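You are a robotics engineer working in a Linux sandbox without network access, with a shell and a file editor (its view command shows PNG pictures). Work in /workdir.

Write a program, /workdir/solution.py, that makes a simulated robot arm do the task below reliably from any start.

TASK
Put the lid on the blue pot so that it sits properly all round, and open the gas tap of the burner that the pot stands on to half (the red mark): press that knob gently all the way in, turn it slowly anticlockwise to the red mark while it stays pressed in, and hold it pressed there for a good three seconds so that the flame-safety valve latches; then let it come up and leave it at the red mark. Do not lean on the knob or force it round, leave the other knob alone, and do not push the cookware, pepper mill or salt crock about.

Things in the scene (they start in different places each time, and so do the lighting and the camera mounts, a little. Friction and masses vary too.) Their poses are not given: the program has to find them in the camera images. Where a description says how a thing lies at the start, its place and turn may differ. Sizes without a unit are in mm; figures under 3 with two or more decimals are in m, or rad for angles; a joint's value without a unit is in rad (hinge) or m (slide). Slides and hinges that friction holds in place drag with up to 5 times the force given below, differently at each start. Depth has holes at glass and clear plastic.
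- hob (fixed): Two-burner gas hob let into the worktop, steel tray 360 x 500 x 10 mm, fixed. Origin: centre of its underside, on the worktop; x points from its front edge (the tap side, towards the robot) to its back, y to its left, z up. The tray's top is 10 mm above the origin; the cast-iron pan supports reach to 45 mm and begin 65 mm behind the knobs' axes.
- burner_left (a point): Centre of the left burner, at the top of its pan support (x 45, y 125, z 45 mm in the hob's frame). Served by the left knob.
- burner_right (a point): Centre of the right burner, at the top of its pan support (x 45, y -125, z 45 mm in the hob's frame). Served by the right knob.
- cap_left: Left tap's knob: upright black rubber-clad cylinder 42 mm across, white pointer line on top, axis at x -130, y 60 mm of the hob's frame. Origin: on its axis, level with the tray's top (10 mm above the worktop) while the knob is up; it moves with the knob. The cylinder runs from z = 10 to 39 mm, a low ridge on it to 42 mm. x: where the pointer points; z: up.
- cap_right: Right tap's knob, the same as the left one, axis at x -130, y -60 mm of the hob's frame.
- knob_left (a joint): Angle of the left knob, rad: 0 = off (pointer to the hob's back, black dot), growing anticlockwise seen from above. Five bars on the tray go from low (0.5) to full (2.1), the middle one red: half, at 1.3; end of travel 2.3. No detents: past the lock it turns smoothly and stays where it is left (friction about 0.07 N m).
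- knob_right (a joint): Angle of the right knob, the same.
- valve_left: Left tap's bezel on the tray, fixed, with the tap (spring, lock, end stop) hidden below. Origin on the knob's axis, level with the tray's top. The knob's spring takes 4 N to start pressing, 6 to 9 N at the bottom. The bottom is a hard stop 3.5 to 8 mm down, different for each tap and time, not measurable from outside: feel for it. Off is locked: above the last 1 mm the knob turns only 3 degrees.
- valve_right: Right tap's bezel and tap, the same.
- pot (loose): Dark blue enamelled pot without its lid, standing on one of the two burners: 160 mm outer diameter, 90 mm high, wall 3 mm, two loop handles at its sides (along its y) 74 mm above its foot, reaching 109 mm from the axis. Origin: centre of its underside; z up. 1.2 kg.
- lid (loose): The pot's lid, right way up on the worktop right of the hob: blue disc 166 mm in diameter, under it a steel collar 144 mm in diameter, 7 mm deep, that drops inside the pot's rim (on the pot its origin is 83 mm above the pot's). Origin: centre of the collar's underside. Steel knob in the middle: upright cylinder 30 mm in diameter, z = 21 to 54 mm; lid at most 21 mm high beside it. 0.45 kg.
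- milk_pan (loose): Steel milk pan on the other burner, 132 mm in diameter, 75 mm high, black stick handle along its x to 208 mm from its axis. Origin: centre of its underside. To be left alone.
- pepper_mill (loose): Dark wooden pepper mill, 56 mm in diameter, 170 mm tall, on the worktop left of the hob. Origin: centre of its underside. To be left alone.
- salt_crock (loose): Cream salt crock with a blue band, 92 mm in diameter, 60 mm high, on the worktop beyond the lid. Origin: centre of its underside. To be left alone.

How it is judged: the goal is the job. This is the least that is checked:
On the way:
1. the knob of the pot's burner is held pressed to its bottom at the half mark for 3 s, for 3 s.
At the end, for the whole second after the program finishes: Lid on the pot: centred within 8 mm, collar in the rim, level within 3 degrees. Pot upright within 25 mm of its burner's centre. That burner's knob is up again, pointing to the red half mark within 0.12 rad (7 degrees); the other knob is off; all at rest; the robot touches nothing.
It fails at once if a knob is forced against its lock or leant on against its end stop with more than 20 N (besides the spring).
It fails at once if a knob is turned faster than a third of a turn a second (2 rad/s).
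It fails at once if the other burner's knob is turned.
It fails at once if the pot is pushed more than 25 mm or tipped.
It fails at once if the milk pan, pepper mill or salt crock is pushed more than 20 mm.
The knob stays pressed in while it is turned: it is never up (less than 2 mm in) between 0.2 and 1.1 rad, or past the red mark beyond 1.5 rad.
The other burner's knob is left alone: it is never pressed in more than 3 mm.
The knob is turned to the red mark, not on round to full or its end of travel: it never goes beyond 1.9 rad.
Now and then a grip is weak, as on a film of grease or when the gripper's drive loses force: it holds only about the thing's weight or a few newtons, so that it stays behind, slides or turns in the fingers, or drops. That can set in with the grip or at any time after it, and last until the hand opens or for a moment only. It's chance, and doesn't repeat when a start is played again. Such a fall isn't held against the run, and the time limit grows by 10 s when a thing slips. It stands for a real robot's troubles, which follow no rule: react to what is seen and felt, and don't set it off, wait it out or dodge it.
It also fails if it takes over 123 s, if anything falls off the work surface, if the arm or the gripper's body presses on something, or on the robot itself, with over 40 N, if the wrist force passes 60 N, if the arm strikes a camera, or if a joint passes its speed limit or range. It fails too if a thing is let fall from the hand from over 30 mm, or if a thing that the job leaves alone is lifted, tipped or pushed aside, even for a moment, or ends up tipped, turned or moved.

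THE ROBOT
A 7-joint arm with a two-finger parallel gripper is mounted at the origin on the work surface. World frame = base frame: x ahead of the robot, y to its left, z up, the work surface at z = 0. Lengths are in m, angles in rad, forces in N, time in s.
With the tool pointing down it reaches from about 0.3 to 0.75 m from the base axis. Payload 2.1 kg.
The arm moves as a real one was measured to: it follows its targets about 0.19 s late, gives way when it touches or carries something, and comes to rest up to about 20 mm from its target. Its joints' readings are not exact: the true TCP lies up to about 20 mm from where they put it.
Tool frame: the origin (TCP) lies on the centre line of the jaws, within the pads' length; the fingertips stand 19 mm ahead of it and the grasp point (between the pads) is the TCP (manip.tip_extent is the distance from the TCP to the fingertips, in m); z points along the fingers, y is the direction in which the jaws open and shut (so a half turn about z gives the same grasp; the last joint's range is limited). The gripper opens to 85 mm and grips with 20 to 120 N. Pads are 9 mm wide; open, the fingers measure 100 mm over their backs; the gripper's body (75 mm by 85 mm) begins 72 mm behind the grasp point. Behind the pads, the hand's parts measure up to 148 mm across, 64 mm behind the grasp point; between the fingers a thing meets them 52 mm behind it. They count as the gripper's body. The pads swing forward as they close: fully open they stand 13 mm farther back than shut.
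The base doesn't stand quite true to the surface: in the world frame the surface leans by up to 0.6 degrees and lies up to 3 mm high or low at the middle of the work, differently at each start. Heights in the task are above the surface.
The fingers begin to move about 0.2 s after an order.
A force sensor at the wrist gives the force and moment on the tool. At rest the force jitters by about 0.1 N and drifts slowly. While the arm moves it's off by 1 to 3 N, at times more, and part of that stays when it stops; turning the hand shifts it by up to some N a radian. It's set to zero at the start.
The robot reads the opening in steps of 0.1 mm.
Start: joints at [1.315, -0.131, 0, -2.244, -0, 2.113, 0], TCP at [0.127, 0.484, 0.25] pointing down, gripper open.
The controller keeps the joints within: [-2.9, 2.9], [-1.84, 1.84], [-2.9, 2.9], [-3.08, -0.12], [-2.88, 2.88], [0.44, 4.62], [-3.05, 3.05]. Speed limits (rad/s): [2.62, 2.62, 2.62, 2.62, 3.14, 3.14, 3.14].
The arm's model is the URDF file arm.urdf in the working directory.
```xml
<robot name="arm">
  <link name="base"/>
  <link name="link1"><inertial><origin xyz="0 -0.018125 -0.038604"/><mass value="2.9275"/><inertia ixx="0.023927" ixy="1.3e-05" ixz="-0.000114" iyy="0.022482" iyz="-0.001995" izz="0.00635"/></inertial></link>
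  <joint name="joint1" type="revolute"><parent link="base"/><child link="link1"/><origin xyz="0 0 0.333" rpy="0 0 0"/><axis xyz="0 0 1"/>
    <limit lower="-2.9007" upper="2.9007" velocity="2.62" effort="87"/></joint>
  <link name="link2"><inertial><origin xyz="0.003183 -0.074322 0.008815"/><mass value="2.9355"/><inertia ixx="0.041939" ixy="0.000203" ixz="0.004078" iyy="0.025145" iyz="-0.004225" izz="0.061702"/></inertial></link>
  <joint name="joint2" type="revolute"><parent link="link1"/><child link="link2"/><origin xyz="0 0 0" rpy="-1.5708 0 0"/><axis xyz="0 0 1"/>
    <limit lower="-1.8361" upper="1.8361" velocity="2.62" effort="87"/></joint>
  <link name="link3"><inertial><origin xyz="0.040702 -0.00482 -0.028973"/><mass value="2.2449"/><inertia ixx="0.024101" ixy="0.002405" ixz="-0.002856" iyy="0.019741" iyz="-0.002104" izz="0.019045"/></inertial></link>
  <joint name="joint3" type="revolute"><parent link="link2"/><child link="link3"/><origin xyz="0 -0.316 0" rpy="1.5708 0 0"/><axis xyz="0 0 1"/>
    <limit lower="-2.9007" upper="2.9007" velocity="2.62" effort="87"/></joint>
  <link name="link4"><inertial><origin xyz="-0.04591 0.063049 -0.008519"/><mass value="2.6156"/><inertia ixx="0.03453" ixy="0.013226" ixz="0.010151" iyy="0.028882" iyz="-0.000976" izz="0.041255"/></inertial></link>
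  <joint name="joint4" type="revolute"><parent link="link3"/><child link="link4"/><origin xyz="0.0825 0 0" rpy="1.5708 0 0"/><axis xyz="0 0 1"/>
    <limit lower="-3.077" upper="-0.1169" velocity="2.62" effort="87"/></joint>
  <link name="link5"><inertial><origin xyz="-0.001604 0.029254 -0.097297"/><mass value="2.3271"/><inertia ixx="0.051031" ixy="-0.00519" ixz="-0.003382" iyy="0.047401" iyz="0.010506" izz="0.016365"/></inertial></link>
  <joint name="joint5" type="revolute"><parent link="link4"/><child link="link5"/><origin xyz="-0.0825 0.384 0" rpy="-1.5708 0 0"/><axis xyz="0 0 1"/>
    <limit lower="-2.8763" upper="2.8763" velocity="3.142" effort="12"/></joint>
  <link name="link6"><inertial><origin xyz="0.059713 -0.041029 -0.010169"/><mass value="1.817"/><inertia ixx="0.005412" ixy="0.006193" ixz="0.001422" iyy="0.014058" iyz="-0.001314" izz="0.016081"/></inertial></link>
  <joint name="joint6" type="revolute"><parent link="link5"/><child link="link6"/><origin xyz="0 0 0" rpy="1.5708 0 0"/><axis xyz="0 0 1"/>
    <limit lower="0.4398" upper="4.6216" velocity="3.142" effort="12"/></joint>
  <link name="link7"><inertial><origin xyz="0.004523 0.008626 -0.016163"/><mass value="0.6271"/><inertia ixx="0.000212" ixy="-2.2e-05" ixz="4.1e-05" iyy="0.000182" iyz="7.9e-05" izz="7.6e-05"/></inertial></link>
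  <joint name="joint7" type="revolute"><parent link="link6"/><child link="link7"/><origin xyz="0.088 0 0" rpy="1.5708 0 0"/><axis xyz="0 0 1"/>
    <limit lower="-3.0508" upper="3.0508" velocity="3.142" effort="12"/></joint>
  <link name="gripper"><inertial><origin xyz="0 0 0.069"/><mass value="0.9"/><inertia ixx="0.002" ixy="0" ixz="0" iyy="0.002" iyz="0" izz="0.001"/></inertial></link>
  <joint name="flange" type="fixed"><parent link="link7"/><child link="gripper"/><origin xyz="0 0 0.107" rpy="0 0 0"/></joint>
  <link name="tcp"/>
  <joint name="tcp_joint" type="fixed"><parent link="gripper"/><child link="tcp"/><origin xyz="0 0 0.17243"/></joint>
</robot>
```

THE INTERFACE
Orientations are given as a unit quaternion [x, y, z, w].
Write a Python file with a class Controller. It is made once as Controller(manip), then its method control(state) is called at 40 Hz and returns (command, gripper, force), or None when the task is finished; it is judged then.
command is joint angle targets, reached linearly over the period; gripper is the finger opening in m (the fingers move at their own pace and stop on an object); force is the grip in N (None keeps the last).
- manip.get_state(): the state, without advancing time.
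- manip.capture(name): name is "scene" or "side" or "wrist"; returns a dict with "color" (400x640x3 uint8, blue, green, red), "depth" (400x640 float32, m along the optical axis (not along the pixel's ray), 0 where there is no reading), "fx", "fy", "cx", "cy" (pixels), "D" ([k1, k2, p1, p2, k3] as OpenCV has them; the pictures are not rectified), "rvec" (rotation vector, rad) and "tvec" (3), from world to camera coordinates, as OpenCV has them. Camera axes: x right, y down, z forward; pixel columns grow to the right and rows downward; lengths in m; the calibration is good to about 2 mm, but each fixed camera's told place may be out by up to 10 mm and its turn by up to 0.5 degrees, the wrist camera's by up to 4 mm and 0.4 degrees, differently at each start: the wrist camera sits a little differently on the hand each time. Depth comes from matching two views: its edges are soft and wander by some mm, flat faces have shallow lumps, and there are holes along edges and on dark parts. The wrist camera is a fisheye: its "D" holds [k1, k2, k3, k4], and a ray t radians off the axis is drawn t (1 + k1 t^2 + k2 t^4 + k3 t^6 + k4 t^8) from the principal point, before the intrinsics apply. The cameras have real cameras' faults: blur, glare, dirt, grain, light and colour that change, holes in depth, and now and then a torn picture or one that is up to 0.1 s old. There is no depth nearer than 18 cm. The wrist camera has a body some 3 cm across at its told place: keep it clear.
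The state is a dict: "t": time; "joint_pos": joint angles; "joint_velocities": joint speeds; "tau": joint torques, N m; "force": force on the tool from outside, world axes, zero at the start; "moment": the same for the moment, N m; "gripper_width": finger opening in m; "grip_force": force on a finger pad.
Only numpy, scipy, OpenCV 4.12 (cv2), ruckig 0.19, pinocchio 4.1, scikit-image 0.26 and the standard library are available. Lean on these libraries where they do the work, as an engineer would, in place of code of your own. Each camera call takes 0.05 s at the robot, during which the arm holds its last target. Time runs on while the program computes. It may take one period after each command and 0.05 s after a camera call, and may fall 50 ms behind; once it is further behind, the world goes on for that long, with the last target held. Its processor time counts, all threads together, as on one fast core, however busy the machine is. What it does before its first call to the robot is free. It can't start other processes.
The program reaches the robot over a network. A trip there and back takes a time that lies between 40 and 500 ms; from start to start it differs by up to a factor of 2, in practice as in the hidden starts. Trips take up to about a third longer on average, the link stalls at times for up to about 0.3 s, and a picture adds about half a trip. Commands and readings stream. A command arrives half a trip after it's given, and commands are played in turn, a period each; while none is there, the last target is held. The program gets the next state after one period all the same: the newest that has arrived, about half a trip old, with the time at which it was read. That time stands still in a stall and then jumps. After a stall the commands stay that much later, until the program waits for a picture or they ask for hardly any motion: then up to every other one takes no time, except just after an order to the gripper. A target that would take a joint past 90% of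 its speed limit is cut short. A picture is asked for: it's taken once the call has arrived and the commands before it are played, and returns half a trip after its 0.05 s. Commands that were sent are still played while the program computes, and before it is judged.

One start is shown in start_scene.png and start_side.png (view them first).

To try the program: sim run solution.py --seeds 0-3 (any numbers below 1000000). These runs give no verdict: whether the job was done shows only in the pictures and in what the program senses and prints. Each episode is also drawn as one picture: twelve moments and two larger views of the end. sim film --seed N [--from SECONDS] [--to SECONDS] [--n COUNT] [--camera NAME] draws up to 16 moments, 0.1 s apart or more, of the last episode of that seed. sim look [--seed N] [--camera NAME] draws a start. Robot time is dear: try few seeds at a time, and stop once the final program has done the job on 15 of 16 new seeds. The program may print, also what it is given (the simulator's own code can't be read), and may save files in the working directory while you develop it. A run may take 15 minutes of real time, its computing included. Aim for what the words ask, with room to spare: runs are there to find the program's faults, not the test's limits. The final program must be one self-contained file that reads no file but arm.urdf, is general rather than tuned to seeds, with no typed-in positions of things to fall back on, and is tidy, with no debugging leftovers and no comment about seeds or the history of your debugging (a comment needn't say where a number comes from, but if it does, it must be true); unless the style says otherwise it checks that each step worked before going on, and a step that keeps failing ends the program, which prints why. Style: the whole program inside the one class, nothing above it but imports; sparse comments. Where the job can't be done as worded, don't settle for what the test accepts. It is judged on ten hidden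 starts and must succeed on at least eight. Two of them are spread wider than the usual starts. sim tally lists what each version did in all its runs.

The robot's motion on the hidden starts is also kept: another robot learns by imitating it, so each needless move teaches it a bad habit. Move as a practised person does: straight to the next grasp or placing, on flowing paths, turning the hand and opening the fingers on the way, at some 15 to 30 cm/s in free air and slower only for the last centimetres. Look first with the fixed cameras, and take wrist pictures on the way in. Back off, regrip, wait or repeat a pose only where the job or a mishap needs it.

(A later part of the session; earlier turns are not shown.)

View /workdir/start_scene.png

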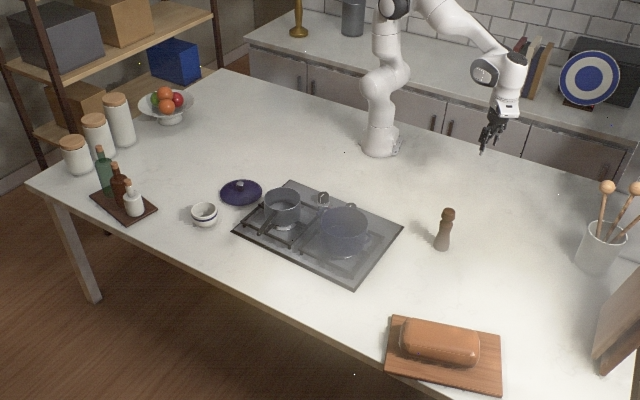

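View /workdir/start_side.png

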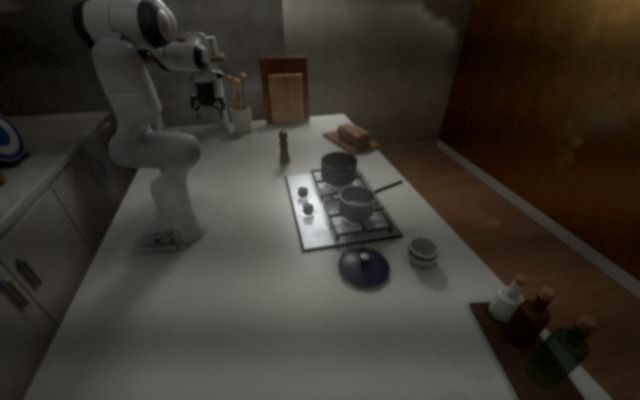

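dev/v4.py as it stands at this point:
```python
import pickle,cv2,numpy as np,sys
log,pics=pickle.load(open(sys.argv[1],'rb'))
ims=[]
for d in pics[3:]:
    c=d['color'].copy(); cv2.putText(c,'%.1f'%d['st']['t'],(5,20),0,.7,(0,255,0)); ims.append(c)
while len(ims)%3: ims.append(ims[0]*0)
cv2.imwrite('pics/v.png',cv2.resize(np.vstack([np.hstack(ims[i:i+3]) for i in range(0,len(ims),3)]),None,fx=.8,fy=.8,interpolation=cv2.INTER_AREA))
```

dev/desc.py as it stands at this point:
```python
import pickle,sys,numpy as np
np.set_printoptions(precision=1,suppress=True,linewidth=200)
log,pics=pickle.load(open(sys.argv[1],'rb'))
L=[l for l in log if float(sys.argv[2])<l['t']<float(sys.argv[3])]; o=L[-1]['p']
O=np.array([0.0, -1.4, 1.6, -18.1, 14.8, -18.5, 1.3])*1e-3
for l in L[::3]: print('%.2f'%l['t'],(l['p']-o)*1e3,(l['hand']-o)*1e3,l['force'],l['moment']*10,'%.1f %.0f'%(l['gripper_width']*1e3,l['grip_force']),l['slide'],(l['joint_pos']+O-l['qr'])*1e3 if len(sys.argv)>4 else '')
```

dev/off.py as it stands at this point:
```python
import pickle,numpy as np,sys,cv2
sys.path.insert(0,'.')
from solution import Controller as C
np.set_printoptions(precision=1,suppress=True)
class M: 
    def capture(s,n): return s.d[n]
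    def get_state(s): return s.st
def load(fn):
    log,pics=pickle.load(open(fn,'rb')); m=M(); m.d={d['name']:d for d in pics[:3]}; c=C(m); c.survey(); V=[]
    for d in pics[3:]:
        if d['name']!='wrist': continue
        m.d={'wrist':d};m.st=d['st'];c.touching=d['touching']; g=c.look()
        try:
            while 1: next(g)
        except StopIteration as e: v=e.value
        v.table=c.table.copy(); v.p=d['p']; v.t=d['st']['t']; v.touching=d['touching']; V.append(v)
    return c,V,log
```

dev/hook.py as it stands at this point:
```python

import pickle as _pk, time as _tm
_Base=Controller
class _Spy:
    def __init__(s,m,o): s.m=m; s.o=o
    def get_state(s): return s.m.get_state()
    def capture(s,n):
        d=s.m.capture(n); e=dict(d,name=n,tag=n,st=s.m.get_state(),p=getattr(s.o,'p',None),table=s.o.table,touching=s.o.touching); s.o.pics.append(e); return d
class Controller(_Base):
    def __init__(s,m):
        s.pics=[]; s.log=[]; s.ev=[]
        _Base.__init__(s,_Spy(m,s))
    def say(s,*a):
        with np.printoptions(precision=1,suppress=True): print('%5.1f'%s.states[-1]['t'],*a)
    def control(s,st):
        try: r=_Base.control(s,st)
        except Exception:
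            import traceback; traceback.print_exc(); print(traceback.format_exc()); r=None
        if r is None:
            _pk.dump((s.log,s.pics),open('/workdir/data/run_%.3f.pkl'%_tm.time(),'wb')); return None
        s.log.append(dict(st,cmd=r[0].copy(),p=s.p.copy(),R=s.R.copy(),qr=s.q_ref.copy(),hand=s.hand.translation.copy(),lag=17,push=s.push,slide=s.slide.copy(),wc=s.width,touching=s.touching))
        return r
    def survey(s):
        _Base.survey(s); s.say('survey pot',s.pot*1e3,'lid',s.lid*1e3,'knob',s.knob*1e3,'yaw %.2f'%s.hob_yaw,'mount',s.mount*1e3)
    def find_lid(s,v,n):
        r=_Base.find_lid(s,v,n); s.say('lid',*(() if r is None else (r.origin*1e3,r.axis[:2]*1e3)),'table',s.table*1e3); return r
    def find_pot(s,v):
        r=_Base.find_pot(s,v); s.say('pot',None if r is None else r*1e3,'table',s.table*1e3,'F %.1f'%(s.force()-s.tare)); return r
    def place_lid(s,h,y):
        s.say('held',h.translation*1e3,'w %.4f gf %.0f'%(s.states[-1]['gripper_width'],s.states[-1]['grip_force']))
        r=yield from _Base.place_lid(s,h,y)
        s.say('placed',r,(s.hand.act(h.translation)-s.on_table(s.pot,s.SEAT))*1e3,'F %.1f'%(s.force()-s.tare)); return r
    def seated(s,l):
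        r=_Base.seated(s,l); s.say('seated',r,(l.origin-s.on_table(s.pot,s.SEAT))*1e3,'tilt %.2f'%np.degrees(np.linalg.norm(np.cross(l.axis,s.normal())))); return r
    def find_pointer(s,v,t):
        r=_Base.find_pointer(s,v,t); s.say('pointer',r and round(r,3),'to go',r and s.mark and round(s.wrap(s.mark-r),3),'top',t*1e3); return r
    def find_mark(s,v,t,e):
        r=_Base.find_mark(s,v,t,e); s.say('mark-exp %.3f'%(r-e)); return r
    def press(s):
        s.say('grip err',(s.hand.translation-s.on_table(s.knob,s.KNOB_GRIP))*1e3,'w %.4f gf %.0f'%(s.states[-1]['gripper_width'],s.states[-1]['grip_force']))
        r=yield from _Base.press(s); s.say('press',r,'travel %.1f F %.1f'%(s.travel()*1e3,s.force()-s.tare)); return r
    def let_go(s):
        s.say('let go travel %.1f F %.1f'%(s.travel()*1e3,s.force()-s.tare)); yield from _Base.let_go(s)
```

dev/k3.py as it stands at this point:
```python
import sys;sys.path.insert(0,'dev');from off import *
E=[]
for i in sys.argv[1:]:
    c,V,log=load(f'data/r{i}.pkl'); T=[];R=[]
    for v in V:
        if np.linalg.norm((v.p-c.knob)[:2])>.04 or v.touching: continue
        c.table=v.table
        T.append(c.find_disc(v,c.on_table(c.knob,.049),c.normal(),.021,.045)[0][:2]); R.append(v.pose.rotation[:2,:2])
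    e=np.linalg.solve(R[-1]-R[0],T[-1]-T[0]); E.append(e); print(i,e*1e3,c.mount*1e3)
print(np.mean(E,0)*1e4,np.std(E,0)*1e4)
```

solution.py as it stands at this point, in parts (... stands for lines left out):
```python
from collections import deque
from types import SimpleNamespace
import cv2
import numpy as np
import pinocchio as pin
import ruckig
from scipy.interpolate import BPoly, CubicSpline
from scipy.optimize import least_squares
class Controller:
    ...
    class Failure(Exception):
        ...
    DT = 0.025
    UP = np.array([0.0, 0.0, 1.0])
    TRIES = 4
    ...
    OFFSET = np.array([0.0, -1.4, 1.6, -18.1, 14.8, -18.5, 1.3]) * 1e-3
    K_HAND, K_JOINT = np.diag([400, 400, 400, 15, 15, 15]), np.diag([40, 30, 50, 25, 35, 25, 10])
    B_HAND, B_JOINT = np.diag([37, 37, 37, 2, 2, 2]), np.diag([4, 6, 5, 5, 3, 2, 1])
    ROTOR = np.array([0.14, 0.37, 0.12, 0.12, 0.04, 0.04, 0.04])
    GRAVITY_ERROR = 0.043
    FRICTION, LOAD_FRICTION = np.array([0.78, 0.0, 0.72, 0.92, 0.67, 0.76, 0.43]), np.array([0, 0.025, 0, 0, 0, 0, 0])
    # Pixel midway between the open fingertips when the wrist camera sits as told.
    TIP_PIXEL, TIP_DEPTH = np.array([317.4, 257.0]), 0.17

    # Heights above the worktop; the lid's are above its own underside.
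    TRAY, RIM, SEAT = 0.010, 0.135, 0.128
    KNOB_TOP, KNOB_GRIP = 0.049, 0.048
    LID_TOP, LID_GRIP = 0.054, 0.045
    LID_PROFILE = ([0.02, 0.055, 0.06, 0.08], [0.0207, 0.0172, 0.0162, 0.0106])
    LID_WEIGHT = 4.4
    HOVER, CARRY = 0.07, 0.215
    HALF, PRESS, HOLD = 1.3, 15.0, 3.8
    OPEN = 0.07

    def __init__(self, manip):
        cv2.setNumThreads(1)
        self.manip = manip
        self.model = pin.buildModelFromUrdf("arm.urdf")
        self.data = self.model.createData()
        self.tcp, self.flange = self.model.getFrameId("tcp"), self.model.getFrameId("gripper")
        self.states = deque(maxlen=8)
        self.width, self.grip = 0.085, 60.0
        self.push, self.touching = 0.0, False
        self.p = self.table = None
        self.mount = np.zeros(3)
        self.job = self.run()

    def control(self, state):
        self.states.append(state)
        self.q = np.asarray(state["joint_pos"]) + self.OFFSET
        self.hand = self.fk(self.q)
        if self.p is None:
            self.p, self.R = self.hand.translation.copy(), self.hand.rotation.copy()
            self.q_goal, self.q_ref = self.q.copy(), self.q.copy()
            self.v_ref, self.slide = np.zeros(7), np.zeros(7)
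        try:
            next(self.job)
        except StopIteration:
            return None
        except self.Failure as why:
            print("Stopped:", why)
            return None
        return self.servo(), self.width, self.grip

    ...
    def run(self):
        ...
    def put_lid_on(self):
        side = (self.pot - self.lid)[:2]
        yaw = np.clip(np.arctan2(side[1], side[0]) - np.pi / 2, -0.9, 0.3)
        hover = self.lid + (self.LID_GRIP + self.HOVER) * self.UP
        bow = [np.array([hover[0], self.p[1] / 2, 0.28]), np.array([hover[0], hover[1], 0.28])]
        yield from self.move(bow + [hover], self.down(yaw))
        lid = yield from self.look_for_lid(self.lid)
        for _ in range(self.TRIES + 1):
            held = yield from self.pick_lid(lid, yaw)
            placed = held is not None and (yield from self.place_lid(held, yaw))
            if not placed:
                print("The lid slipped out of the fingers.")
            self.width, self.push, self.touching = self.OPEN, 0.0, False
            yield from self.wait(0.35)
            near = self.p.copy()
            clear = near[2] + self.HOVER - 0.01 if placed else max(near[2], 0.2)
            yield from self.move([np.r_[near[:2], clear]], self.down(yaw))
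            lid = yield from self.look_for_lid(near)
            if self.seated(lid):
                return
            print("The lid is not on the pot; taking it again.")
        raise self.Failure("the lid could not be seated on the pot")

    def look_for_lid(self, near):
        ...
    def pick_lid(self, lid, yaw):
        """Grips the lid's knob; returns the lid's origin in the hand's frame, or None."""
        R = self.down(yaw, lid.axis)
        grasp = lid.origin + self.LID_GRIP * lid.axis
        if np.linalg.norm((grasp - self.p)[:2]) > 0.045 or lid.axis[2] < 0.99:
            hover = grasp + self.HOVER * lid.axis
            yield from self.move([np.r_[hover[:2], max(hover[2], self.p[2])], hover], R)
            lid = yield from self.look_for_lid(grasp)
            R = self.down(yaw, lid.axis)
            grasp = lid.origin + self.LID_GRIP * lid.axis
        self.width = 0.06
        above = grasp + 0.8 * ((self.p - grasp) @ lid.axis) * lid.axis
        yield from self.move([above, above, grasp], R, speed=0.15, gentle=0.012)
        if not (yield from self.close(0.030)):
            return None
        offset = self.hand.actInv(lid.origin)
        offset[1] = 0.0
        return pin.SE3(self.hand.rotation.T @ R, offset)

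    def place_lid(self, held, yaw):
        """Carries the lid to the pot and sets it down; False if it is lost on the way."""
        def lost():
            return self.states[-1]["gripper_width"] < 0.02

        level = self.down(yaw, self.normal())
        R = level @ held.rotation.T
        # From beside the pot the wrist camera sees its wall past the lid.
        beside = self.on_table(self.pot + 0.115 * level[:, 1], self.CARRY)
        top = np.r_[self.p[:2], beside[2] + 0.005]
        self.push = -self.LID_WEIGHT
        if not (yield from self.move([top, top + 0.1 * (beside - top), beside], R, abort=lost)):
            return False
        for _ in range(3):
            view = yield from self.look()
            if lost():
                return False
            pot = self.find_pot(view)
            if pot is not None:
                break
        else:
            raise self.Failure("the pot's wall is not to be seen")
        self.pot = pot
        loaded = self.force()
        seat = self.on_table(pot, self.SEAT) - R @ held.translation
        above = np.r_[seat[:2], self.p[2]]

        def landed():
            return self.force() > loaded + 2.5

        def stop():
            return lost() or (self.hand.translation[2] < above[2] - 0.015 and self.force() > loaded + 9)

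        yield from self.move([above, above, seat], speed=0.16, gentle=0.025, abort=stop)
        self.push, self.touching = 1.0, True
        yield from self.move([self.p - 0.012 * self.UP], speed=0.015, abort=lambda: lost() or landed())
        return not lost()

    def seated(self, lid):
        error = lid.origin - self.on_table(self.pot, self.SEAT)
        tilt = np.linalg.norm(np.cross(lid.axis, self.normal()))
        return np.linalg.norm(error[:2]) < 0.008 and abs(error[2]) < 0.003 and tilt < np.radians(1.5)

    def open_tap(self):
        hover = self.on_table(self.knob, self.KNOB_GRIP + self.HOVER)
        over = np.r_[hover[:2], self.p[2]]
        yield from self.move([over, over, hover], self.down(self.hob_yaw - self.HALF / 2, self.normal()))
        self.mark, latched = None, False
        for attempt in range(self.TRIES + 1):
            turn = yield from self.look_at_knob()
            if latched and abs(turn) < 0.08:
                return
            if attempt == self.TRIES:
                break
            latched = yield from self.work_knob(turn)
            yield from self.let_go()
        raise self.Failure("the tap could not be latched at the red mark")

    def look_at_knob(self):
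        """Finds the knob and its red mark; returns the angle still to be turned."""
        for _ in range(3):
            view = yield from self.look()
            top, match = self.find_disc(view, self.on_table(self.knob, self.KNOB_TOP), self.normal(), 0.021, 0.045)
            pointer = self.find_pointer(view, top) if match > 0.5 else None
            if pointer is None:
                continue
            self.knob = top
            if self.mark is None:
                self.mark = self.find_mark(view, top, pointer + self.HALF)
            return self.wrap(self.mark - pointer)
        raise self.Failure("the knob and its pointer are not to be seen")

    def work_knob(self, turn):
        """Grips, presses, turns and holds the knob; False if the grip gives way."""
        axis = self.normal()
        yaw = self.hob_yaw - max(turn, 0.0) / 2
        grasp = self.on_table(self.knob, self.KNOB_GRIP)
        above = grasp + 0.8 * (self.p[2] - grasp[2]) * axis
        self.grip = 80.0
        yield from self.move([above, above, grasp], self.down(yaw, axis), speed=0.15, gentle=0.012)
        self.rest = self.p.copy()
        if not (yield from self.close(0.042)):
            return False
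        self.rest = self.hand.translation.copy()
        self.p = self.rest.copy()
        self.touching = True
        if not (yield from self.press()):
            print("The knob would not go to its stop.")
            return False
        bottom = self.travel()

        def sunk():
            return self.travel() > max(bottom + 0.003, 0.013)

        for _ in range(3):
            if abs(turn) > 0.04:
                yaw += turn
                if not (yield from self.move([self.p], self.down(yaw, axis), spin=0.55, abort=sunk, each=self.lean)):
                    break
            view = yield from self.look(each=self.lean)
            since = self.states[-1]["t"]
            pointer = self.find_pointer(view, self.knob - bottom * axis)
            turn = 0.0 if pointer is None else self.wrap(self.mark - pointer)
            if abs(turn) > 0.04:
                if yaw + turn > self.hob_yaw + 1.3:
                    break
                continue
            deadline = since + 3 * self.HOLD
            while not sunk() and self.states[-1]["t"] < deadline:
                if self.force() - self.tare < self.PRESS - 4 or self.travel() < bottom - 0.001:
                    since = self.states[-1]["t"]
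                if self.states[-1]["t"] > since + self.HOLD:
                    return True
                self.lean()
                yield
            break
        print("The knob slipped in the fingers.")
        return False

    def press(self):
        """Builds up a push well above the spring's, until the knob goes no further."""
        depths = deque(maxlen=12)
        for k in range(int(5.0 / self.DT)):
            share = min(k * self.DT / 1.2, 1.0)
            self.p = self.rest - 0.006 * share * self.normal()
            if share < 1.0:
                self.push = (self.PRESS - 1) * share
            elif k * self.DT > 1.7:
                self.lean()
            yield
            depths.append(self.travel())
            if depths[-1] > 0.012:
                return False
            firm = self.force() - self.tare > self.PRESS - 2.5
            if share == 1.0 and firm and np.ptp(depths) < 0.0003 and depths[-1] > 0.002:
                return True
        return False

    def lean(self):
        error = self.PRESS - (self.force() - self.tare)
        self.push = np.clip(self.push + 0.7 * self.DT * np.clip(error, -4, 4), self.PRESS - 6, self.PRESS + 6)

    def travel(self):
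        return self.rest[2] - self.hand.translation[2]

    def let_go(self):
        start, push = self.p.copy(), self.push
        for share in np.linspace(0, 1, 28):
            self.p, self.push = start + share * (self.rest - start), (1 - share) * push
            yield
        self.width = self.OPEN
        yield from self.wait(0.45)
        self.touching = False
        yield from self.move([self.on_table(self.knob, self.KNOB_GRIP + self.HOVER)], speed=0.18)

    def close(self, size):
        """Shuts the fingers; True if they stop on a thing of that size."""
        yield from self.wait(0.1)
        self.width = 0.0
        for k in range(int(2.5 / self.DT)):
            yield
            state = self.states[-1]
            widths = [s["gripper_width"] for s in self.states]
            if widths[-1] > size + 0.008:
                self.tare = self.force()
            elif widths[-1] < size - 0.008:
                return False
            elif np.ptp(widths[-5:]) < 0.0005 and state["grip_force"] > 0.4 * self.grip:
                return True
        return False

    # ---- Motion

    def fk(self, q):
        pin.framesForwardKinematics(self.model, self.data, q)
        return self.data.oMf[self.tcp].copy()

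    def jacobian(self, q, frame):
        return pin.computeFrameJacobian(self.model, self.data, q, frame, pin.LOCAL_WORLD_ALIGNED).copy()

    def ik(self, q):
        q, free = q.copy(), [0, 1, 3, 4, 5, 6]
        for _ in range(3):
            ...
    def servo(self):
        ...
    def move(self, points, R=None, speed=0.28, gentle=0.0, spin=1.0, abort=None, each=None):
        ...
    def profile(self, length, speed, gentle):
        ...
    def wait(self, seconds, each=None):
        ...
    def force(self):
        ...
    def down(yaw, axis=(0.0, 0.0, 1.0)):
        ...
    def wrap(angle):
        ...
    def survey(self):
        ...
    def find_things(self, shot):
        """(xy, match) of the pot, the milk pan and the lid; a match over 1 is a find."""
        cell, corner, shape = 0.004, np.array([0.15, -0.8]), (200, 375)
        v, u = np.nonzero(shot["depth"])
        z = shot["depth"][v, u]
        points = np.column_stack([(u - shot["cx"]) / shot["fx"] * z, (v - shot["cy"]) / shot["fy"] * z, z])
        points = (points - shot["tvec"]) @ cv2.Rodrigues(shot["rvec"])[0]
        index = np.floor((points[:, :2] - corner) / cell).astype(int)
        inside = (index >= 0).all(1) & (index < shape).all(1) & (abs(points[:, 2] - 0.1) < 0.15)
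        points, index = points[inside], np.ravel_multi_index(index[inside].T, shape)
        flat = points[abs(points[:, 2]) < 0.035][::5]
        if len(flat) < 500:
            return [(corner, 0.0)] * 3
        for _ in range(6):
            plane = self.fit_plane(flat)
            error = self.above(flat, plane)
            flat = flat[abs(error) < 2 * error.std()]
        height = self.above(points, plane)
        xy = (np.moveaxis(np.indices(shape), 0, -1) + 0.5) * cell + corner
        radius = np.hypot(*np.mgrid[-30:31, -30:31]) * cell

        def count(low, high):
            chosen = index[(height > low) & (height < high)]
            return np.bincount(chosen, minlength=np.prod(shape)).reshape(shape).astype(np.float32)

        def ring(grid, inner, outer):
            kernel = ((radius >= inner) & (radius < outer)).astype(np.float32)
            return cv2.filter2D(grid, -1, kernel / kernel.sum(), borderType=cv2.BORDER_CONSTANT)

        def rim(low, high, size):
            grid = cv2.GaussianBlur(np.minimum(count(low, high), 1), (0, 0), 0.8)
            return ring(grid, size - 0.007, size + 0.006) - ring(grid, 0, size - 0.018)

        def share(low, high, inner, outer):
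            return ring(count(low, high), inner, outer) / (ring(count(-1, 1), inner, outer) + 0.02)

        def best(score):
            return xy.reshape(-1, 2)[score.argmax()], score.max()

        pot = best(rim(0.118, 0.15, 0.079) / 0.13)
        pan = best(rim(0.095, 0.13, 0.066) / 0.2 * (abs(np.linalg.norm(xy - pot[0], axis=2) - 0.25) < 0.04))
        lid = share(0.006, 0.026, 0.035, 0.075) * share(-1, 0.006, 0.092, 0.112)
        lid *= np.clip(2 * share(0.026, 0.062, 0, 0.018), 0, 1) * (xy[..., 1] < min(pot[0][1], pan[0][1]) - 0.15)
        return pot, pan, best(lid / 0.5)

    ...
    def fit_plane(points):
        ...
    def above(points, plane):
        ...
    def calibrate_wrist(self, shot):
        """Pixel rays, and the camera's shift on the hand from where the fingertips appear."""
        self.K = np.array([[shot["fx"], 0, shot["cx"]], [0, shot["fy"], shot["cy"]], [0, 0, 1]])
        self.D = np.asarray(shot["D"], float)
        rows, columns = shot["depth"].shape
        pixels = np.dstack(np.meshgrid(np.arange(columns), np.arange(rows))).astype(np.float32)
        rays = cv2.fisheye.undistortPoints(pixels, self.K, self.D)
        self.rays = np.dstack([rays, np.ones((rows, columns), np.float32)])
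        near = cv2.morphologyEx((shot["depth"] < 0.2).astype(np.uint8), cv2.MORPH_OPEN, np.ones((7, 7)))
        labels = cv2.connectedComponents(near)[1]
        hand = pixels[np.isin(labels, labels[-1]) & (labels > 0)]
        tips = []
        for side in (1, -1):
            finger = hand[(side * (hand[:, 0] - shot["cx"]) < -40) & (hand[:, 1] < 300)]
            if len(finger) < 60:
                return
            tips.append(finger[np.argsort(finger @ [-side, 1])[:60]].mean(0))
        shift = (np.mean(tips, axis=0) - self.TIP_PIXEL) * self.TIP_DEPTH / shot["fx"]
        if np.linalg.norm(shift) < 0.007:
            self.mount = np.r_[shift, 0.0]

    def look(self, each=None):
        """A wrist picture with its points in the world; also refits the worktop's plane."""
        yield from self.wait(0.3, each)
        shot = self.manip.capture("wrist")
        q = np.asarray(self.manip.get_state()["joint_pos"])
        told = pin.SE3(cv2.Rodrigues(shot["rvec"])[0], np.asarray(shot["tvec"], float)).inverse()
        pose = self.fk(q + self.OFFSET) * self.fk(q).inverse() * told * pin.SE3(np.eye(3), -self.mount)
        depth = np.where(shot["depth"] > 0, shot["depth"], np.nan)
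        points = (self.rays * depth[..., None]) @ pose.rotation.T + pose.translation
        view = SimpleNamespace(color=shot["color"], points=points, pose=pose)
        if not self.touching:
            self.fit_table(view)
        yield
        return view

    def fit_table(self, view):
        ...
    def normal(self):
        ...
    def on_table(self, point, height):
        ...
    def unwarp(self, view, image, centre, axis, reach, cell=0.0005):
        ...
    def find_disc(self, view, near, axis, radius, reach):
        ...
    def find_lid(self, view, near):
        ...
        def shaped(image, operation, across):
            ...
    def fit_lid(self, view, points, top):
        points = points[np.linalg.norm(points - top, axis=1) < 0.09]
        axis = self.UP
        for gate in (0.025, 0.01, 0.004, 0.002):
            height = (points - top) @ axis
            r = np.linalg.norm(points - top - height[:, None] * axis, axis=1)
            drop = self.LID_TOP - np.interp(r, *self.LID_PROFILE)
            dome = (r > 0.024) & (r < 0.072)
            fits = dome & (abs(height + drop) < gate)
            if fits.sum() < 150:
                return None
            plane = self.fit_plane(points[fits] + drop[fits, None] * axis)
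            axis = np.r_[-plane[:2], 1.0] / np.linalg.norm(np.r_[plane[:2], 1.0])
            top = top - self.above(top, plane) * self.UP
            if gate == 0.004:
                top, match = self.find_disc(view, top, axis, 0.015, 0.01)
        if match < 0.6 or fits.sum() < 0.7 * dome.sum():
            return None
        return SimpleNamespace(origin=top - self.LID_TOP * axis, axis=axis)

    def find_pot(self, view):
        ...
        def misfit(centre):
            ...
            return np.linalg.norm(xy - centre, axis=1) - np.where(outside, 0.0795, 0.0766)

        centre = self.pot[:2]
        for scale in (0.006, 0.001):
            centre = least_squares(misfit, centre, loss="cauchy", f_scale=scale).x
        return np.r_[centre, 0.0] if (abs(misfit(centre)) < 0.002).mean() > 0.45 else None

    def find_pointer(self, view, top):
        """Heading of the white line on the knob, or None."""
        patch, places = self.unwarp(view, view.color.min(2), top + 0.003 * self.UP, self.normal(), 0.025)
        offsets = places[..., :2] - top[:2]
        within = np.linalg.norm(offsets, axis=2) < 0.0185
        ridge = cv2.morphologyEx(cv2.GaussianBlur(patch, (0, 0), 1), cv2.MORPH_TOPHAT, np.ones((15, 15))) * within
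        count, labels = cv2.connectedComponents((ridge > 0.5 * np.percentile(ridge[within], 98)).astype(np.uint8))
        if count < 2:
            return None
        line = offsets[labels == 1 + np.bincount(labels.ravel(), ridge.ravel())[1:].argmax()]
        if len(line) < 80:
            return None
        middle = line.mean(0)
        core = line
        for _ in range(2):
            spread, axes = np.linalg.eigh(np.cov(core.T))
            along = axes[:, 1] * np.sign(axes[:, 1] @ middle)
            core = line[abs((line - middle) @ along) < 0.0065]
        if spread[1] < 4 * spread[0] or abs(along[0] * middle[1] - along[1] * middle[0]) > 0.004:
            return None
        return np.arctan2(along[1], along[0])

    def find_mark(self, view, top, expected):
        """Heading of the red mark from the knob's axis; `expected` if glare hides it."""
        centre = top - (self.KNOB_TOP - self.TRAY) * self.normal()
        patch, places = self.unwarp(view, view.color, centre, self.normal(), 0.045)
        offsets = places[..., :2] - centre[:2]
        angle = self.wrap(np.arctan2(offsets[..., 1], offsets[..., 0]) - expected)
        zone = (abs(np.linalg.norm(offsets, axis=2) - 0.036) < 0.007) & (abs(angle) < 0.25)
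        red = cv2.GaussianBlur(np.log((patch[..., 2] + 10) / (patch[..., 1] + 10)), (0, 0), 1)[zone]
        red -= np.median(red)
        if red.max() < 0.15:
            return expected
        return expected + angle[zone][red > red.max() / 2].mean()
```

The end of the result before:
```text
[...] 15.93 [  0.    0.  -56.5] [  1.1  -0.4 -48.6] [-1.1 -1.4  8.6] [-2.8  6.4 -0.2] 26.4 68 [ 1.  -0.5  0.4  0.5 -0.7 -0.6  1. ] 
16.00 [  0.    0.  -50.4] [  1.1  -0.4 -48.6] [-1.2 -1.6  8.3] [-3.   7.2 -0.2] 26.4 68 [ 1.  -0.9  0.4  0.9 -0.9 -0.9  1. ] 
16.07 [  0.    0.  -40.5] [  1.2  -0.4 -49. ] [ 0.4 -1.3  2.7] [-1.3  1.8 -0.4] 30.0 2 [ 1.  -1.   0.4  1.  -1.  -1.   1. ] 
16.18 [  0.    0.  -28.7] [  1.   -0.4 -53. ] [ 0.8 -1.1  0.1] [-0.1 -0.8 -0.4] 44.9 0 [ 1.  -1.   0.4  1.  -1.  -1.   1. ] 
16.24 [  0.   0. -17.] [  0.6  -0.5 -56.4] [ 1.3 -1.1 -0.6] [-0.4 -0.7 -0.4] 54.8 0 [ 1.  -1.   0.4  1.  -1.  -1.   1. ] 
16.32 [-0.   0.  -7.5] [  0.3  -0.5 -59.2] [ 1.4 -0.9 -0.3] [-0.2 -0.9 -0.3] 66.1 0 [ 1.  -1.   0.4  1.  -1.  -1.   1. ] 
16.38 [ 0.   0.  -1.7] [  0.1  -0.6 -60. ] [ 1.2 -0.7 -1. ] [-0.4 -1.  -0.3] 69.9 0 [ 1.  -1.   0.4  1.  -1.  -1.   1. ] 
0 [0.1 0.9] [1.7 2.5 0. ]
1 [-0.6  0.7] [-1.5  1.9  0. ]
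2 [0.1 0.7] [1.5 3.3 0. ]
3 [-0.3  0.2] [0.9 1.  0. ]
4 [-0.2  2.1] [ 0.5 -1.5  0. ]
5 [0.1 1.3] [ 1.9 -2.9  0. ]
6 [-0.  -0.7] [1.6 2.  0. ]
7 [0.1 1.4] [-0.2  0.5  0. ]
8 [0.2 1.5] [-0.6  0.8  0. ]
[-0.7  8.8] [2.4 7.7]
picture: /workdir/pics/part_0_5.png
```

```bash
cd /workdir; python dev/v4.py data/r5.pkl; python dev/desc.py data/r5.pkl 9.3 13.5 | cut -c1-120 | head -42
```

View /workdir/pics/v.png

```text
9.42 [-150.8 -528.9 -174.1] [-150.  -529.1 -173. ] [0.7 0.1 3. ] [ 1.2  1.3 -0.4] 27.3 63 [-1.   0.3  0.4 -1.  -0.2  1. 
9.49 [-150.8 -528.9 -174.1] [-150.  -529.1 -173. ] [0.6 0.  2.9] [ 1.1  1.3 -0.3] 27.3 63 [-1.   0.6  0.4 -1.  -0.2  1. 
9.57 [-150.8 -528.9 -173.7] [-150.  -529.1 -173. ] [0.6 0.1 2.8] [ 1.1  1.2 -0.4] 27.3 63 [-1.   0.   0.4 -1.  -0.2  0.5
9.64 [-150.8 -528.8 -171.3] [-150.  -529.1 -173. ] [ 0.6 -0.   2.8] [ 1.1  1.4 -0.4] 27.3 63 [-1.  -0.7  0.4 -1.  -0.2 -
9.72 [-150.8 -528.8 -165.1] [-150.  -529.1 -173. ] [0.6 0.1 2.7] [ 1.2  1.2 -0.4] 27.3 63 [-1.  -0.9  0.4 -1.  -0.3 -0.9
9.80 [-150.7 -528.6 -155. ] [-150.  -529.1 -173. ] [ 0.6 -0.   2.8] [ 1.1  1.3 -0.5] 27.3 63 [-0.7 -1.   0.4 -1.  -0.4 -
9.88 [-150.6 -528.1 -141. ] [-150.  -529.1 -173. ] [0.6 0.  2.8] [ 1.5  1.4 -0.2] 27.3 63 [ 0.2 -1.   0.4 -0.9 -0.5 -1. 
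9.95 [-150.2 -526.6 -123.1] [-150.  -529.1 -173. ] [ 0.7 -0.1  2.8] [ 1.3  1.3 -0.5] 27.3 63 [ 0.8 -1.   0.4  0.3 -0.7 -
10.03 [-149.3 -523.6 -103. ] [-150.  -529.1 -172.9] [ 0.7 -0.2 -1.3] [ 0.7  0.7 -0.4] 27.3 62 [ 0.9 -1.   0.4  0.8 -0.8 
10.10 [-147.8 -518.2  -82.8] [-149.9 -529.2 -172.8] [ 1.1 -0.5 -4.3] [-0.7 -0.5 -0.3] 27.3 62 [ 1.  -1.   0.4  0.9 -0.9 
10.17 [-145.3 -509.5  -63.9] [-149.8 -529.3 -172.1] [ 1.1 -0.6 -5.6] [-0.3 -1.2 -0.2] 27.3 62 [ 1.  -1.   0.4 -0.4 -0.8 
10.23 [-141.7 -496.8  -47.6] [-149.9 -529.2 -169.6] [ 1.6 -1.  -6.7] [-0.3 -1.1 -0.5] 27.3 62 [ 1.  -1.   0.4 -0.8 -0.6 
10.29 [-137.1 -480.9  -34.8] [-150.2 -528.9 -164.8] [-0.1 -0.8 -8. ] [-0.3 -1.  -0.5] 27.3 62 [ 1.  -1.   0.4 -1.  -0.3 
10.39 [-132.  -462.8  -25.3] [-150.7 -528.3 -150.4] [ 0.5 -1.2 -7. ] [-0.7 -0.8 -0.4] 27.3 62 [ 1.  -1.   0.4 -1.   0.1 
10.45 [-126.5 -443.8  -18.4] [-150.7 -527.7 -138.3] [-0.4 -0.  -6.4] [-0.8 -0.6 -0.2] 27.3 62 [ 1.  -1.   0.4 -1.   0.6 
10.54 [-120.9 -424.2  -13.4] [-149.8 -525.1 -114.8] [ 1.1 -1.5 -4.7] [-1.3 -0.6 -0.4] 27.3 61 [ 1.  -1.   0.4 -1.   0.9 
10.61 [-115.3 -404.3   -9.6] [-147.7 -521.8  -95.6] [ 0.4 -0.7 -9.2] [-2.3  1.4 -0.3] 26.4 68 [ 1.  -1.   0.4 -1.   1.  
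10.68 [-109.6 -384.3   -6.8] [-145.3 -514.8  -75.5] [-1.1 -0.6 -5.8] [-2.6 -0.1 -0.2] 26.4 67 [ 1.  -1.   0.4 -1.   1.  
10.77 [-103.9 -364.2   -4.6] [-140.9 -503.2  -55.2] [ 3.3 -0.6 -5.3] [-2.4 -0.5 -0.3] 26.4 67 [ 1.  -1.   0.4 -1.   1.  
10.84 [ -98.1 -344.1   -3. ] [-136.  -488.8  -40.7] [ 1.7 -1.1 -5. ] [-2.1 -0.8 -0.1] 26.4 67 [ 1.  -1.   0.4 -1.   1.  
10.89 [ -92.4 -323.9   -1.8] [-132.4 -477.5  -33.1] [-0.1 -1.8 -4.8] [-1.5 -0.9 -0.3] 26.4 67 [ 1.  -1.   0.4 -1.   1.  
10.97 [ -86.6 -303.8   -0.8] [-126.9 -458.8  -24.7] [ 1.2  0.  -2.4] [-0.7 -1.1 -0.4] 26.4 67 [ 1.  -1.   0.4 -1.   1.  
11.04 [ -80.9 -283.6   -0.1] [-121.3 -439.2  -18.9] [ 0.9 -0.2 -2.2] [-0.4 -1.1 -0.3] 26.4 67 [ 1.  -1.   0.4 -1.   1.  
11.15 [ -75.1 -263.4    0.4] [-113.1 -410.3  -13.3] [ 2.8  0.1 -5.1] [-0.4 -1.1 -0.1] 26.4 67 [ 1.  -1.   0.4 -1.   1.  
11.22 [ -69.3 -243.2    0.7] [-107.5 -390.3  -10.6] [ 2.1 -2.7 -6.2] [-0.5 -1.2 -0.4] 26.4 67 [ 1.  -1.   0.4 -1.   1.  
11.28 [ -63.6 -223.     1. ] [-103.2 -374.8   -8.9] [-0.5  1.4 -6.8] [-0.4 -1.3 -0.4] 26.4 67 [ 1.  -0.6  0.4 -0.1  1.  
11.38 [ -57.8 -202.8    1.1] [ -96.4 -350.4   -6.7] [ 0.6  0.2 -6.2] [-0.3 -1.2 -0.3] 26.4 67 [ 1.   0.6  0.4  0.7  1.  
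11.46 [ -52.1 -182.6    1.2] [ -90.3 -328.1   -5.1] [ 0.2 -1.1 -4.2] [-0.6 -1.3 -0.4] 26.4 67 [ 1.   0.9  0.4  0.9  1.  
11.53 [ -46.3 -162.4    1.2] [ -84.7 -308.    -3.9] [ 1.1 -1.5 -4.7] [-0.2 -1.2 -0.4] 26.4 67 [ 1.   1.   0.4  1.   1.  
11.57 [ -40.6 -142.2    1.1] [ -82.2 -299.1   -3.5] [ 2.1 -0.7 -5.4] [-0.6 -1.2 -0.3] 26.4 67 [ 1.   1.   0.4  1.   1.  
11.68 [ -34.8 -122.     1. ] [ -74.1 -269.9   -2.5] [ 1.5 -1.4 -4.1] [-0.4 -1.2 -0.4] 26.4 67 [ 1.   1.   0.4  1.   1.  
11.75 [ -29.  -101.8    0.9] [ -68.4 -249.7   -2. ] [ 0.5 -1.3 -7. ] [-0.2 -0.9 -0.3] 26.4 67 [ 1.   1.   0.4  1.   1.  
11.82 [-23.3 -81.6   0.7] [ -63.6 -231.7   -2. ] [-0.3 -1.5 -4.2] [-0.2 -1.4 -0.3] 26.4 67 [ 1.   1.   0.4  1.   1.  -1.
11.89 [-17.5 -61.5   0.6] [ -58.8 -211.4   -1.8] [ 1.7 -2.5 -4. ] [-0.1 -0.8 -0.4] 26.4 67 [ 1.   1.   0.4  1.   1.  -1.
11.97 [-12.1 -42.6   0.4] [ -53.  -188.9   -1.2] [ 1.6 -0.4 -5.9] [-0.2 -1.  -0.3] 26.4 67 [ 1.   1.   0.4  1.   1.  -1.
12.05 [ -7.6 -26.7   0.2] [ -47.4 -168.8   -0.5] [ 1.9  0.4 -4.4] [-0.3 -0.8 -0.2] 26.4 67 [ 1.   1.   0.4  1.   0.9 -1.
12.12 [ -4.2 -14.6   0.1] [ -41.7 -148.8   -0.1] [ 3.2  0.4 -3.6] [-0.3 -1.2 -0.3] 26.4 67 [ 1.   1.   0.4  1.   0.7 -1.
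12.19 [-1.8 -6.3  0.1] [ -36.6 -131.     0.1] [ 1.9 -2.4 -3. ] [-0.2 -1.2 -0.5] 26.4 67 [ 1.   1.   0.4  1.   0.6 -1.   
12.22 [-0.5 -1.8  0. ] [ -34.  -122.1    0.1] [ 2.3 -0.5 -2.8] [-0.2 -1.1 -0.3] 26.4 67 [ 1.   1.   0.4  1.   0.6 -1.   
12.36 [-0.1 -0.4  0. ] [-23.7 -86.5  -0.3] [ 2.4 -0.3 -4.3] [-0.1 -1.  -0.5] 26.4 67 [ 1.   1.   0.4  1.   0.5 -1.   1. 
12.42 [-0.1 -0.3  0. ] [-19.3 -71.   -0.5] [ 2.6 -0.5 -3.5] [ 0.1 -1.1 -0.2] 26.4 67 [ 1.   1.   0.4  1.   0.5 -1.   1. 
12.50 [-0.1 -0.3  0. ] [-13.2 -49.6  -0.7] [ 1.5  0.3 -4.6] [ 1.  -1.5 -0.3] 26.4 67 [ 1.   1.   0.4  1.   0.5 -1.   1.
```

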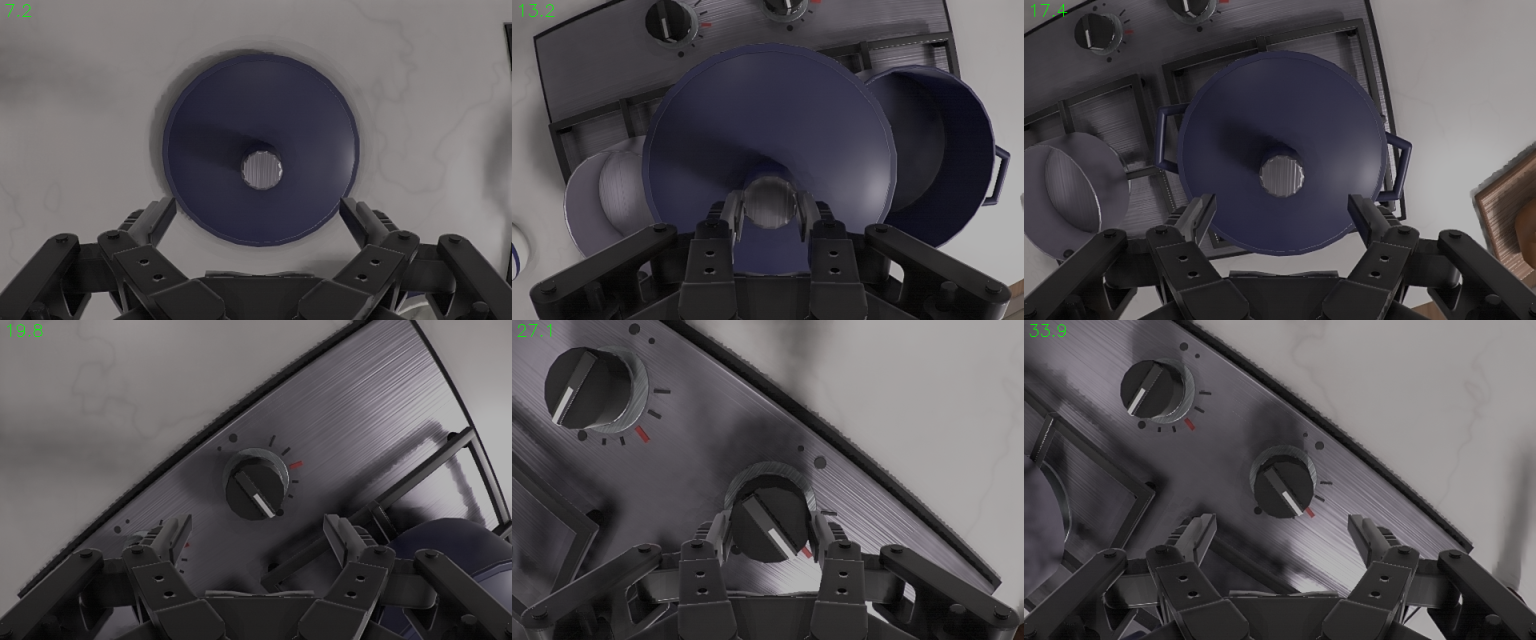

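```bash
cd /workdir; python - <<'E'
s=open('solution.py').read()
def rep(a,b):
    global s
    assert s.count(a)==1,a
    s=s.replace(a,b)
def between(a,b,new):
    global s
    i=s.index(a); j=s.index(b,i); s=s[:i]+new+s[j:]
rep("[317.4, 257.0]","[317.4, 255.0]")
rep("HOVER, CARRY = 0.07, 0.215","HOVER, CARRY, LOOKOUT = 0.07, 0.215, 0.235")
rep('''    OPEN = 0.07
''','''    SLIPPED = 0.012
    OPEN = 0.07
''')
rep('''        self.states.append(state)
        self.q = np.asarray(state["joint_pos"]) + self.OFFSET
        self.hand = self.fk(self.q)
''','''        self.q = np.asarray(state["joint_pos"]) + self.OFFSET
        self.hand = self.fk(self.q)
        if not self.states or state["t"] > self.states[-1]["t"]:
            self.states.append(dict(state, z=self.hand.translation[2]))
''')
rep('''        self.p = self.table = None
''','''        self.p = self.table = self.mark = None
        self.tare = 0.0
''')
rep('''            self.width, self.push, self.touching = self.OPEN, 0.0, False
            yield from self.wait(0.35)
            near = self.p.copy()
            clear = near[2] + self.HOVER - 0.01 if placed else max(near[2], 0.2)
            yield from self.move([np.r_[near[:2], clear]], self.down(yaw))
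            lid = yield from self.look_for_lid(near)
''','''            self.width, self.push = self.OPEN, 0.0
            yield from self.wait(0.4)
            self.touching = False
            lookout = self.on_table(self.p, self.LOOKOUT)
            yield from self.move([lookout], self.down(yaw))
            lid = yield from self.look_for_lid(lookout)
''')
rep('''            yield from self.move([np.r_[hover[:2], max(hover[2], self.p[2])], hover], R)
''','''            over = np.r_[hover[:2], max(hover[2], self.p[2])]
            yield from self.move([over, over, hover], R)
''')
rep('''        top = np.r_[self.p[:2], beside[2] + 0.005]
        self.push = -self.LID_WEIGHT
''','''        self.push = -self.LID_WEIGHT
        tilt = np.linalg.norm(np.cross(self.R[:, 2], R[:, 2]))
        if tilt > 0.1 and not (yield from self.move([self.p + (0.03 + 0.1 * tilt) * self.UP], R, abort=lost)):
            return False
        top = np.r_[self.p[:2], max(beside[2] + 0.005, self.p[2])]
''')
rep("self.push, self.touching = 1.0, True","self.push, self.touching = 0.0, True")
between("    def open_tap(self):","    # ---- Motion",'''    def open_tap(self):
        hover = self.on_table(self.knob, self.KNOB_GRIP + self.HOVER)
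        over = np.r_[hover[:2], self.p[2]]
        self.yaw, self.grip = self.hob_yaw - self.HALF / 2, 80.0
        yield from self.move([over, over, hover], self.down(self.yaw, self.normal()))
        view = yield from self.look_for_knob()
        off = self.find_pointer(view, self.knob)
        if off is not None and abs(self.wrap(off - self.hob_yaw)) < 0.2:
            self.hob_yaw = off
        self.mark = self.find_mark(view, self.knob, self.hob_yaw + self.HALF)
        turn = self.HALF
        for _ in range(self.TRIES):
            latched = yield from self.work_knob(turn)
            yield from self.let_go(latched)
            for _ in range(3):
                view = yield from self.look_for_knob()
                turn = self.left_to_turn(view, self.knob)
                if turn is not None:
                    break
            else:
                raise self.Failure("the knob's pointer cannot be read")
            if latched and abs(turn) < 0.08 and self.knob_is_up(view):
                return
            print("The tap is not latched at the red mark; taking the knob again.")
        raise self.Failure("the tap could not be latched at the red mark")

    def look_for_knob(self):
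        for _ in range(3):
            view = yield from self.look()
            top, match = self.find_disc(view, self.on_table(self.knob, self.KNOB_TOP), self.normal(), 0.021, 0.045)
            if match > 0.5:
                self.knob = top
                return view
        raise self.Failure("the knob is not to be seen")

    def work_knob(self, turn):
        """Grips, presses, turns and holds the knob; False if the grip gives way."""
        axis = self.normal()
        self.yaw = min(self.yaw, self.hob_yaw + 0.85 - turn)
        grasp = self.on_table(self.knob, self.KNOB_GRIP)
        above = grasp + 0.8 * (self.p[2] - grasp[2]) * axis
        yield from self.move([above, above, grasp], self.down(self.yaw, axis), speed=0.15, gentle=0.012)
        gripped = yield from self.close(0.042)
        self.rest, self.p = self.hand.translation.copy(), self.hand.translation.copy()
        self.touching = True
        if not gripped or not (yield from self.press()):
            return False
        depth = self.travel()
        for _ in range(3):
            if abs(turn) > 0.05:
                if self.yaw + turn > self.hob_yaw + 1.05:
                    return False
                self.yaw += turn
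                R = self.down(self.yaw, axis)
                if not (yield from self.move([self.p], R, spin=0.55, abort=self.slipped, each=self.lean)):
                    return False
            view = yield from self.look(each=self.lean)
            turn = self.left_to_turn(view, self.knob - depth * axis)
            if turn is None or abs(turn) <= 0.05:
                return (yield from self.hold())
        return False

    def press(self):
        """Builds up a push well above the spring's, until the knob goes no further."""
        for t in np.arange(0, 5.0, self.DT):
            share = min(t / 1.2, 1.0)
            self.p = self.rest - 0.006 * share * self.normal()
            if share < 1.0:
                self.push = (self.PRESS - 0.5) * share
            elif t > 1.7:
                self.lean()
            yield
            if self.slipped():
                return False
            if share == 1.0 and self.at_bottom(self.PRESS - 2.5):
                return True
        return False

    def hold(self):
        since = self.states[-1]["t"]
        deadline = since + 3 * self.HOLD
        while not self.slipped() and self.states[-1]["t"] < deadline:
            if not self.at_bottom(self.PRESS - 4):
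                since = self.states[-1]["t"]
            if self.states[-1]["t"] > since + self.HOLD:
                return True
            self.lean()
            yield
        return False

    def lean(self):
        error = self.PRESS - (self.force() - self.tare)
        self.push = np.clip(self.push + 0.7 * self.DT * np.clip(error, -4, 4), self.PRESS - 6, self.PRESS + 6)

    def travel(self):
        return self.rest[2] - self.hand.translation[2]

    def at_bottom(self, force):
        still = np.ptp([s["z"] for s in self.states]) < 0.0003
        return still and self.force() - self.tare > force and self.travel() > 0.0015

    def slipped(self):
        """The hand has sunk further than any knob goes."""
        return self.travel() > self.SLIPPED

    def let_go(self, gripping):
        if not gripping:
            self.width = self.OPEN
        start, push = self.p.copy(), self.push
        for share in np.linspace(0, 1, 28 if gripping else 4):
            self.p, self.push = start + share * (self.rest - start), (1 - share) * push
            yield
        self.width = self.OPEN
        yield from self.wait(0.4)
        self.touching = False
        yield from self.move([self.on_table(self.knob, self.KNOB_GRIP + self.HOVER)], speed=0.18)

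    def close(self, size):
        """Shuts the fingers; True if they grip a thing of that size firmly."""
        yield from self.wait(0.1)
        self.width = 0.0
        for _ in range(int(2.5 / self.DT)):
            yield
            widths = [s["gripper_width"] for s in self.states]
            if widths[-1] > size + 0.008:
                self.tare = self.force()
            elif widths[-1] < size - 0.009:
                return False
            elif np.ptp(widths[-5:]) < 0.0005 and self.states[-1]["grip_force"] > 0.4 * self.grip:
                return True
            elif np.ptp(widths) < 0.0005:
                return False
        return False

''')
rep("yield from self.wait(0.3, each)","yield from self.wait(0.25, each)")
rep("0.079) / 0.13)","0.079) / 0.12)")
rep("if np.linalg.norm(shift) < 0.007:","if np.linalg.norm(shift) < 0.007 and np.linalg.norm(tips[1] - tips[0] - [212, 0]) < 14:")
rep("for gate in (0.025, 0.01, 0.004, 0.002):","for gate in (0.025, 0.015, 0.008, 0.004, 0.002, 0.002):")
rep('''            if gate == 0.004:
''','''            if gate < 0.005:
''')
between("    def find_pointer(","    def find_mark(",'''    def find_pointer(self, view, top):
        """Heading of the white line on the knob, or None."""
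        patch, places = self.unwarp(view, view.color.min(2), top + 0.003 * self.UP, self.normal(), 0.025, 0.00025)
        offsets = places[..., :2] - top[:2]
        within = np.linalg.norm(offsets, axis=2) < 0.0185
        ridge = cv2.morphologyEx(cv2.GaussianBlur(patch, (0, 0), 1.5), cv2.MORPH_TOPHAT, np.ones((29, 29)))
        white = np.clip(ridge / (np.percentile(ridge[within], 98) + 1) - 0.35, 0, 0.4)
        count, labels = cv2.connectedComponents(((white > 0.15) & within).astype(np.uint8))
        if count < 2:
            return None
        line = offsets[labels == 1 + np.bincount(labels.ravel())[1:].argmax()]
        if not 300 < len(line) < 2000:
            return None
        middle = line.mean(0)
        along = middle / np.linalg.norm(middle)
        for _ in range(3):
            across = np.array([-along[1], along[0]])
            x, y = (offsets - middle) @ along, (offsets - middle) @ across
            strip = (abs(x) < 0.0065) & (abs(y) < 0.004)
            slope, shift = np.polyfit(x[strip], y[strip], 1, w=np.sqrt(white[strip] + 1e-6))
            middle, along = middle + shift * across, (along + slope * across) / np.hypot(1, slope)
        if abs(middle @ across) > 0.0035 or not 0.007 < middle @ along < 0.015:
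            return None
        return np.arctan2(along[1], along[0])

    def left_to_turn(self, view, top):
        pointer = self.find_pointer(view, top)
        if pointer is None or not -0.3 < self.wrap(self.mark - pointer) < self.HALF + 0.1:
            return None
        return min(self.wrap(self.mark - pointer), self.HALF)

    def knob_is_up(self, view):
        on_top = np.linalg.norm(view.points[..., :2] - self.knob[:2], axis=2) < 0.017
        return not on_top.any() or np.median(view.points[on_top, 2]) > self.knob[2] - 0.0025

''')
open('solution.py','w').write(s)
h=open('dev/hook.py').read().replace('def let_go(s)','def let_go(s,g)').replace('_Base.let_go(s)','_Base.let_go(s,g)'); open('dev/hook.py','w').write(h)
E
cat > dev/k4.py <<'E'
import sys;sys.path.insert(0,'dev');from off import *
for i in sys.argv[1:]:
    c,V,log=load(f'data/r{i}.pkl'); o=[];yaw=None
    for v in V:
        if np.linalg.norm((v.p-c.knob)[:2])>.04: continue
        c.table=v.table
        if v.touching: o.append(c.find_pointer(v,c.knob-.0055*c.UP)-yaw); continue
        c.knob,mt=c.find_disc(v,c.on_table(c.knob,.049),c.normal(),.021,.045); top=c.knob
        h=c.above(v.points,c.table); m=(abs(h-.005)<.002); Q=v.points[m][:,:2]-top[:2]; y=c.hob_yaw
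        Q=Q[(abs(Q@[np.cos(y),np.sin(y)]+.05)<.015)&(abs(Q[:,1])<.15)]; l=cv2.fitLine(Q.astype(np.float32),cv2.DIST_HUBER,.001,1e-4,1e-4).ravel(); yaw=np.arctan(-l[0]/l[1])
        if not o: o.append(c.find_mark(v,top,y+1.3)-yaw)
        o.append(c.find_pointer(v,top)-yaw)
    T=[l for l in log if l['touching'] and l['grip_force']>70]; k=[n for n,l in enumerate(log) if l is T[0]][0]; e=[n for n,l in enumerate(log) if l is T[-1]][0]
    f=lambda a,b:np.median([l['force'][2] for l in log[a:b]])
    print(i,'mark, ptr...',' '.join('%.3f'%x for x in o),c.knob_is_up(v),'Fz before %.1f after %.1f'%(f(k-25,k-12),f(e+4,e+16)),'push max %.1f'%max(l['push'] for l in T),'Mz %.2f'%(np.median([l['moment'][2] for l in T[100:150]])-log[k-15]['moment'][2]))
E
python dev/k4.py 0 1 2 3 4 5 6 7 8
```

```text
0 mark, ptr... 1.289 -0.003 1.258 1.258 True Fz before 0.2 after -0.5 push max 18.2 Mz -0.18
1 mark, ptr... 1.292 -0.000 1.264 1.268 True Fz before -0.1 after 0.1 push max 15.4 Mz -0.19
2 mark, ptr... 1.287 -0.001 1.250 1.251 True Fz before 0.0 after -3.3 push max 14.7 Mz -0.12
3 mark, ptr... 1.289 0.002 1.258 1.261 True Fz before -0.2 after -0.3 push max 17.0 Mz -0.13
4 mark, ptr... 1.289 -0.000 1.249 1.251 True Fz before 0.1 after -0.2 push max 17.1 Mz -0.34
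5 mark, ptr... 1.289 0.004 1.277 1.278 True Fz before 0.1 after -0.1 push max 18.6 Mz -0.21
6 mark, ptr... 1.287 -0.005 1.236 1.280 1.262 True Fz before 0.4 after -0.0 push max 13.9 Mz -0.33
7 mark, ptr... 1.294 -0.005 1.293 1.295 True Fz before 0.1 after -0.3 push max 16.8 Mz -0.11
8 mark, ptr... 1.291 -0.005 1.292 1.293 True Fz before -0.1 after -0.8 push max 16.8 Mz -0.23
```

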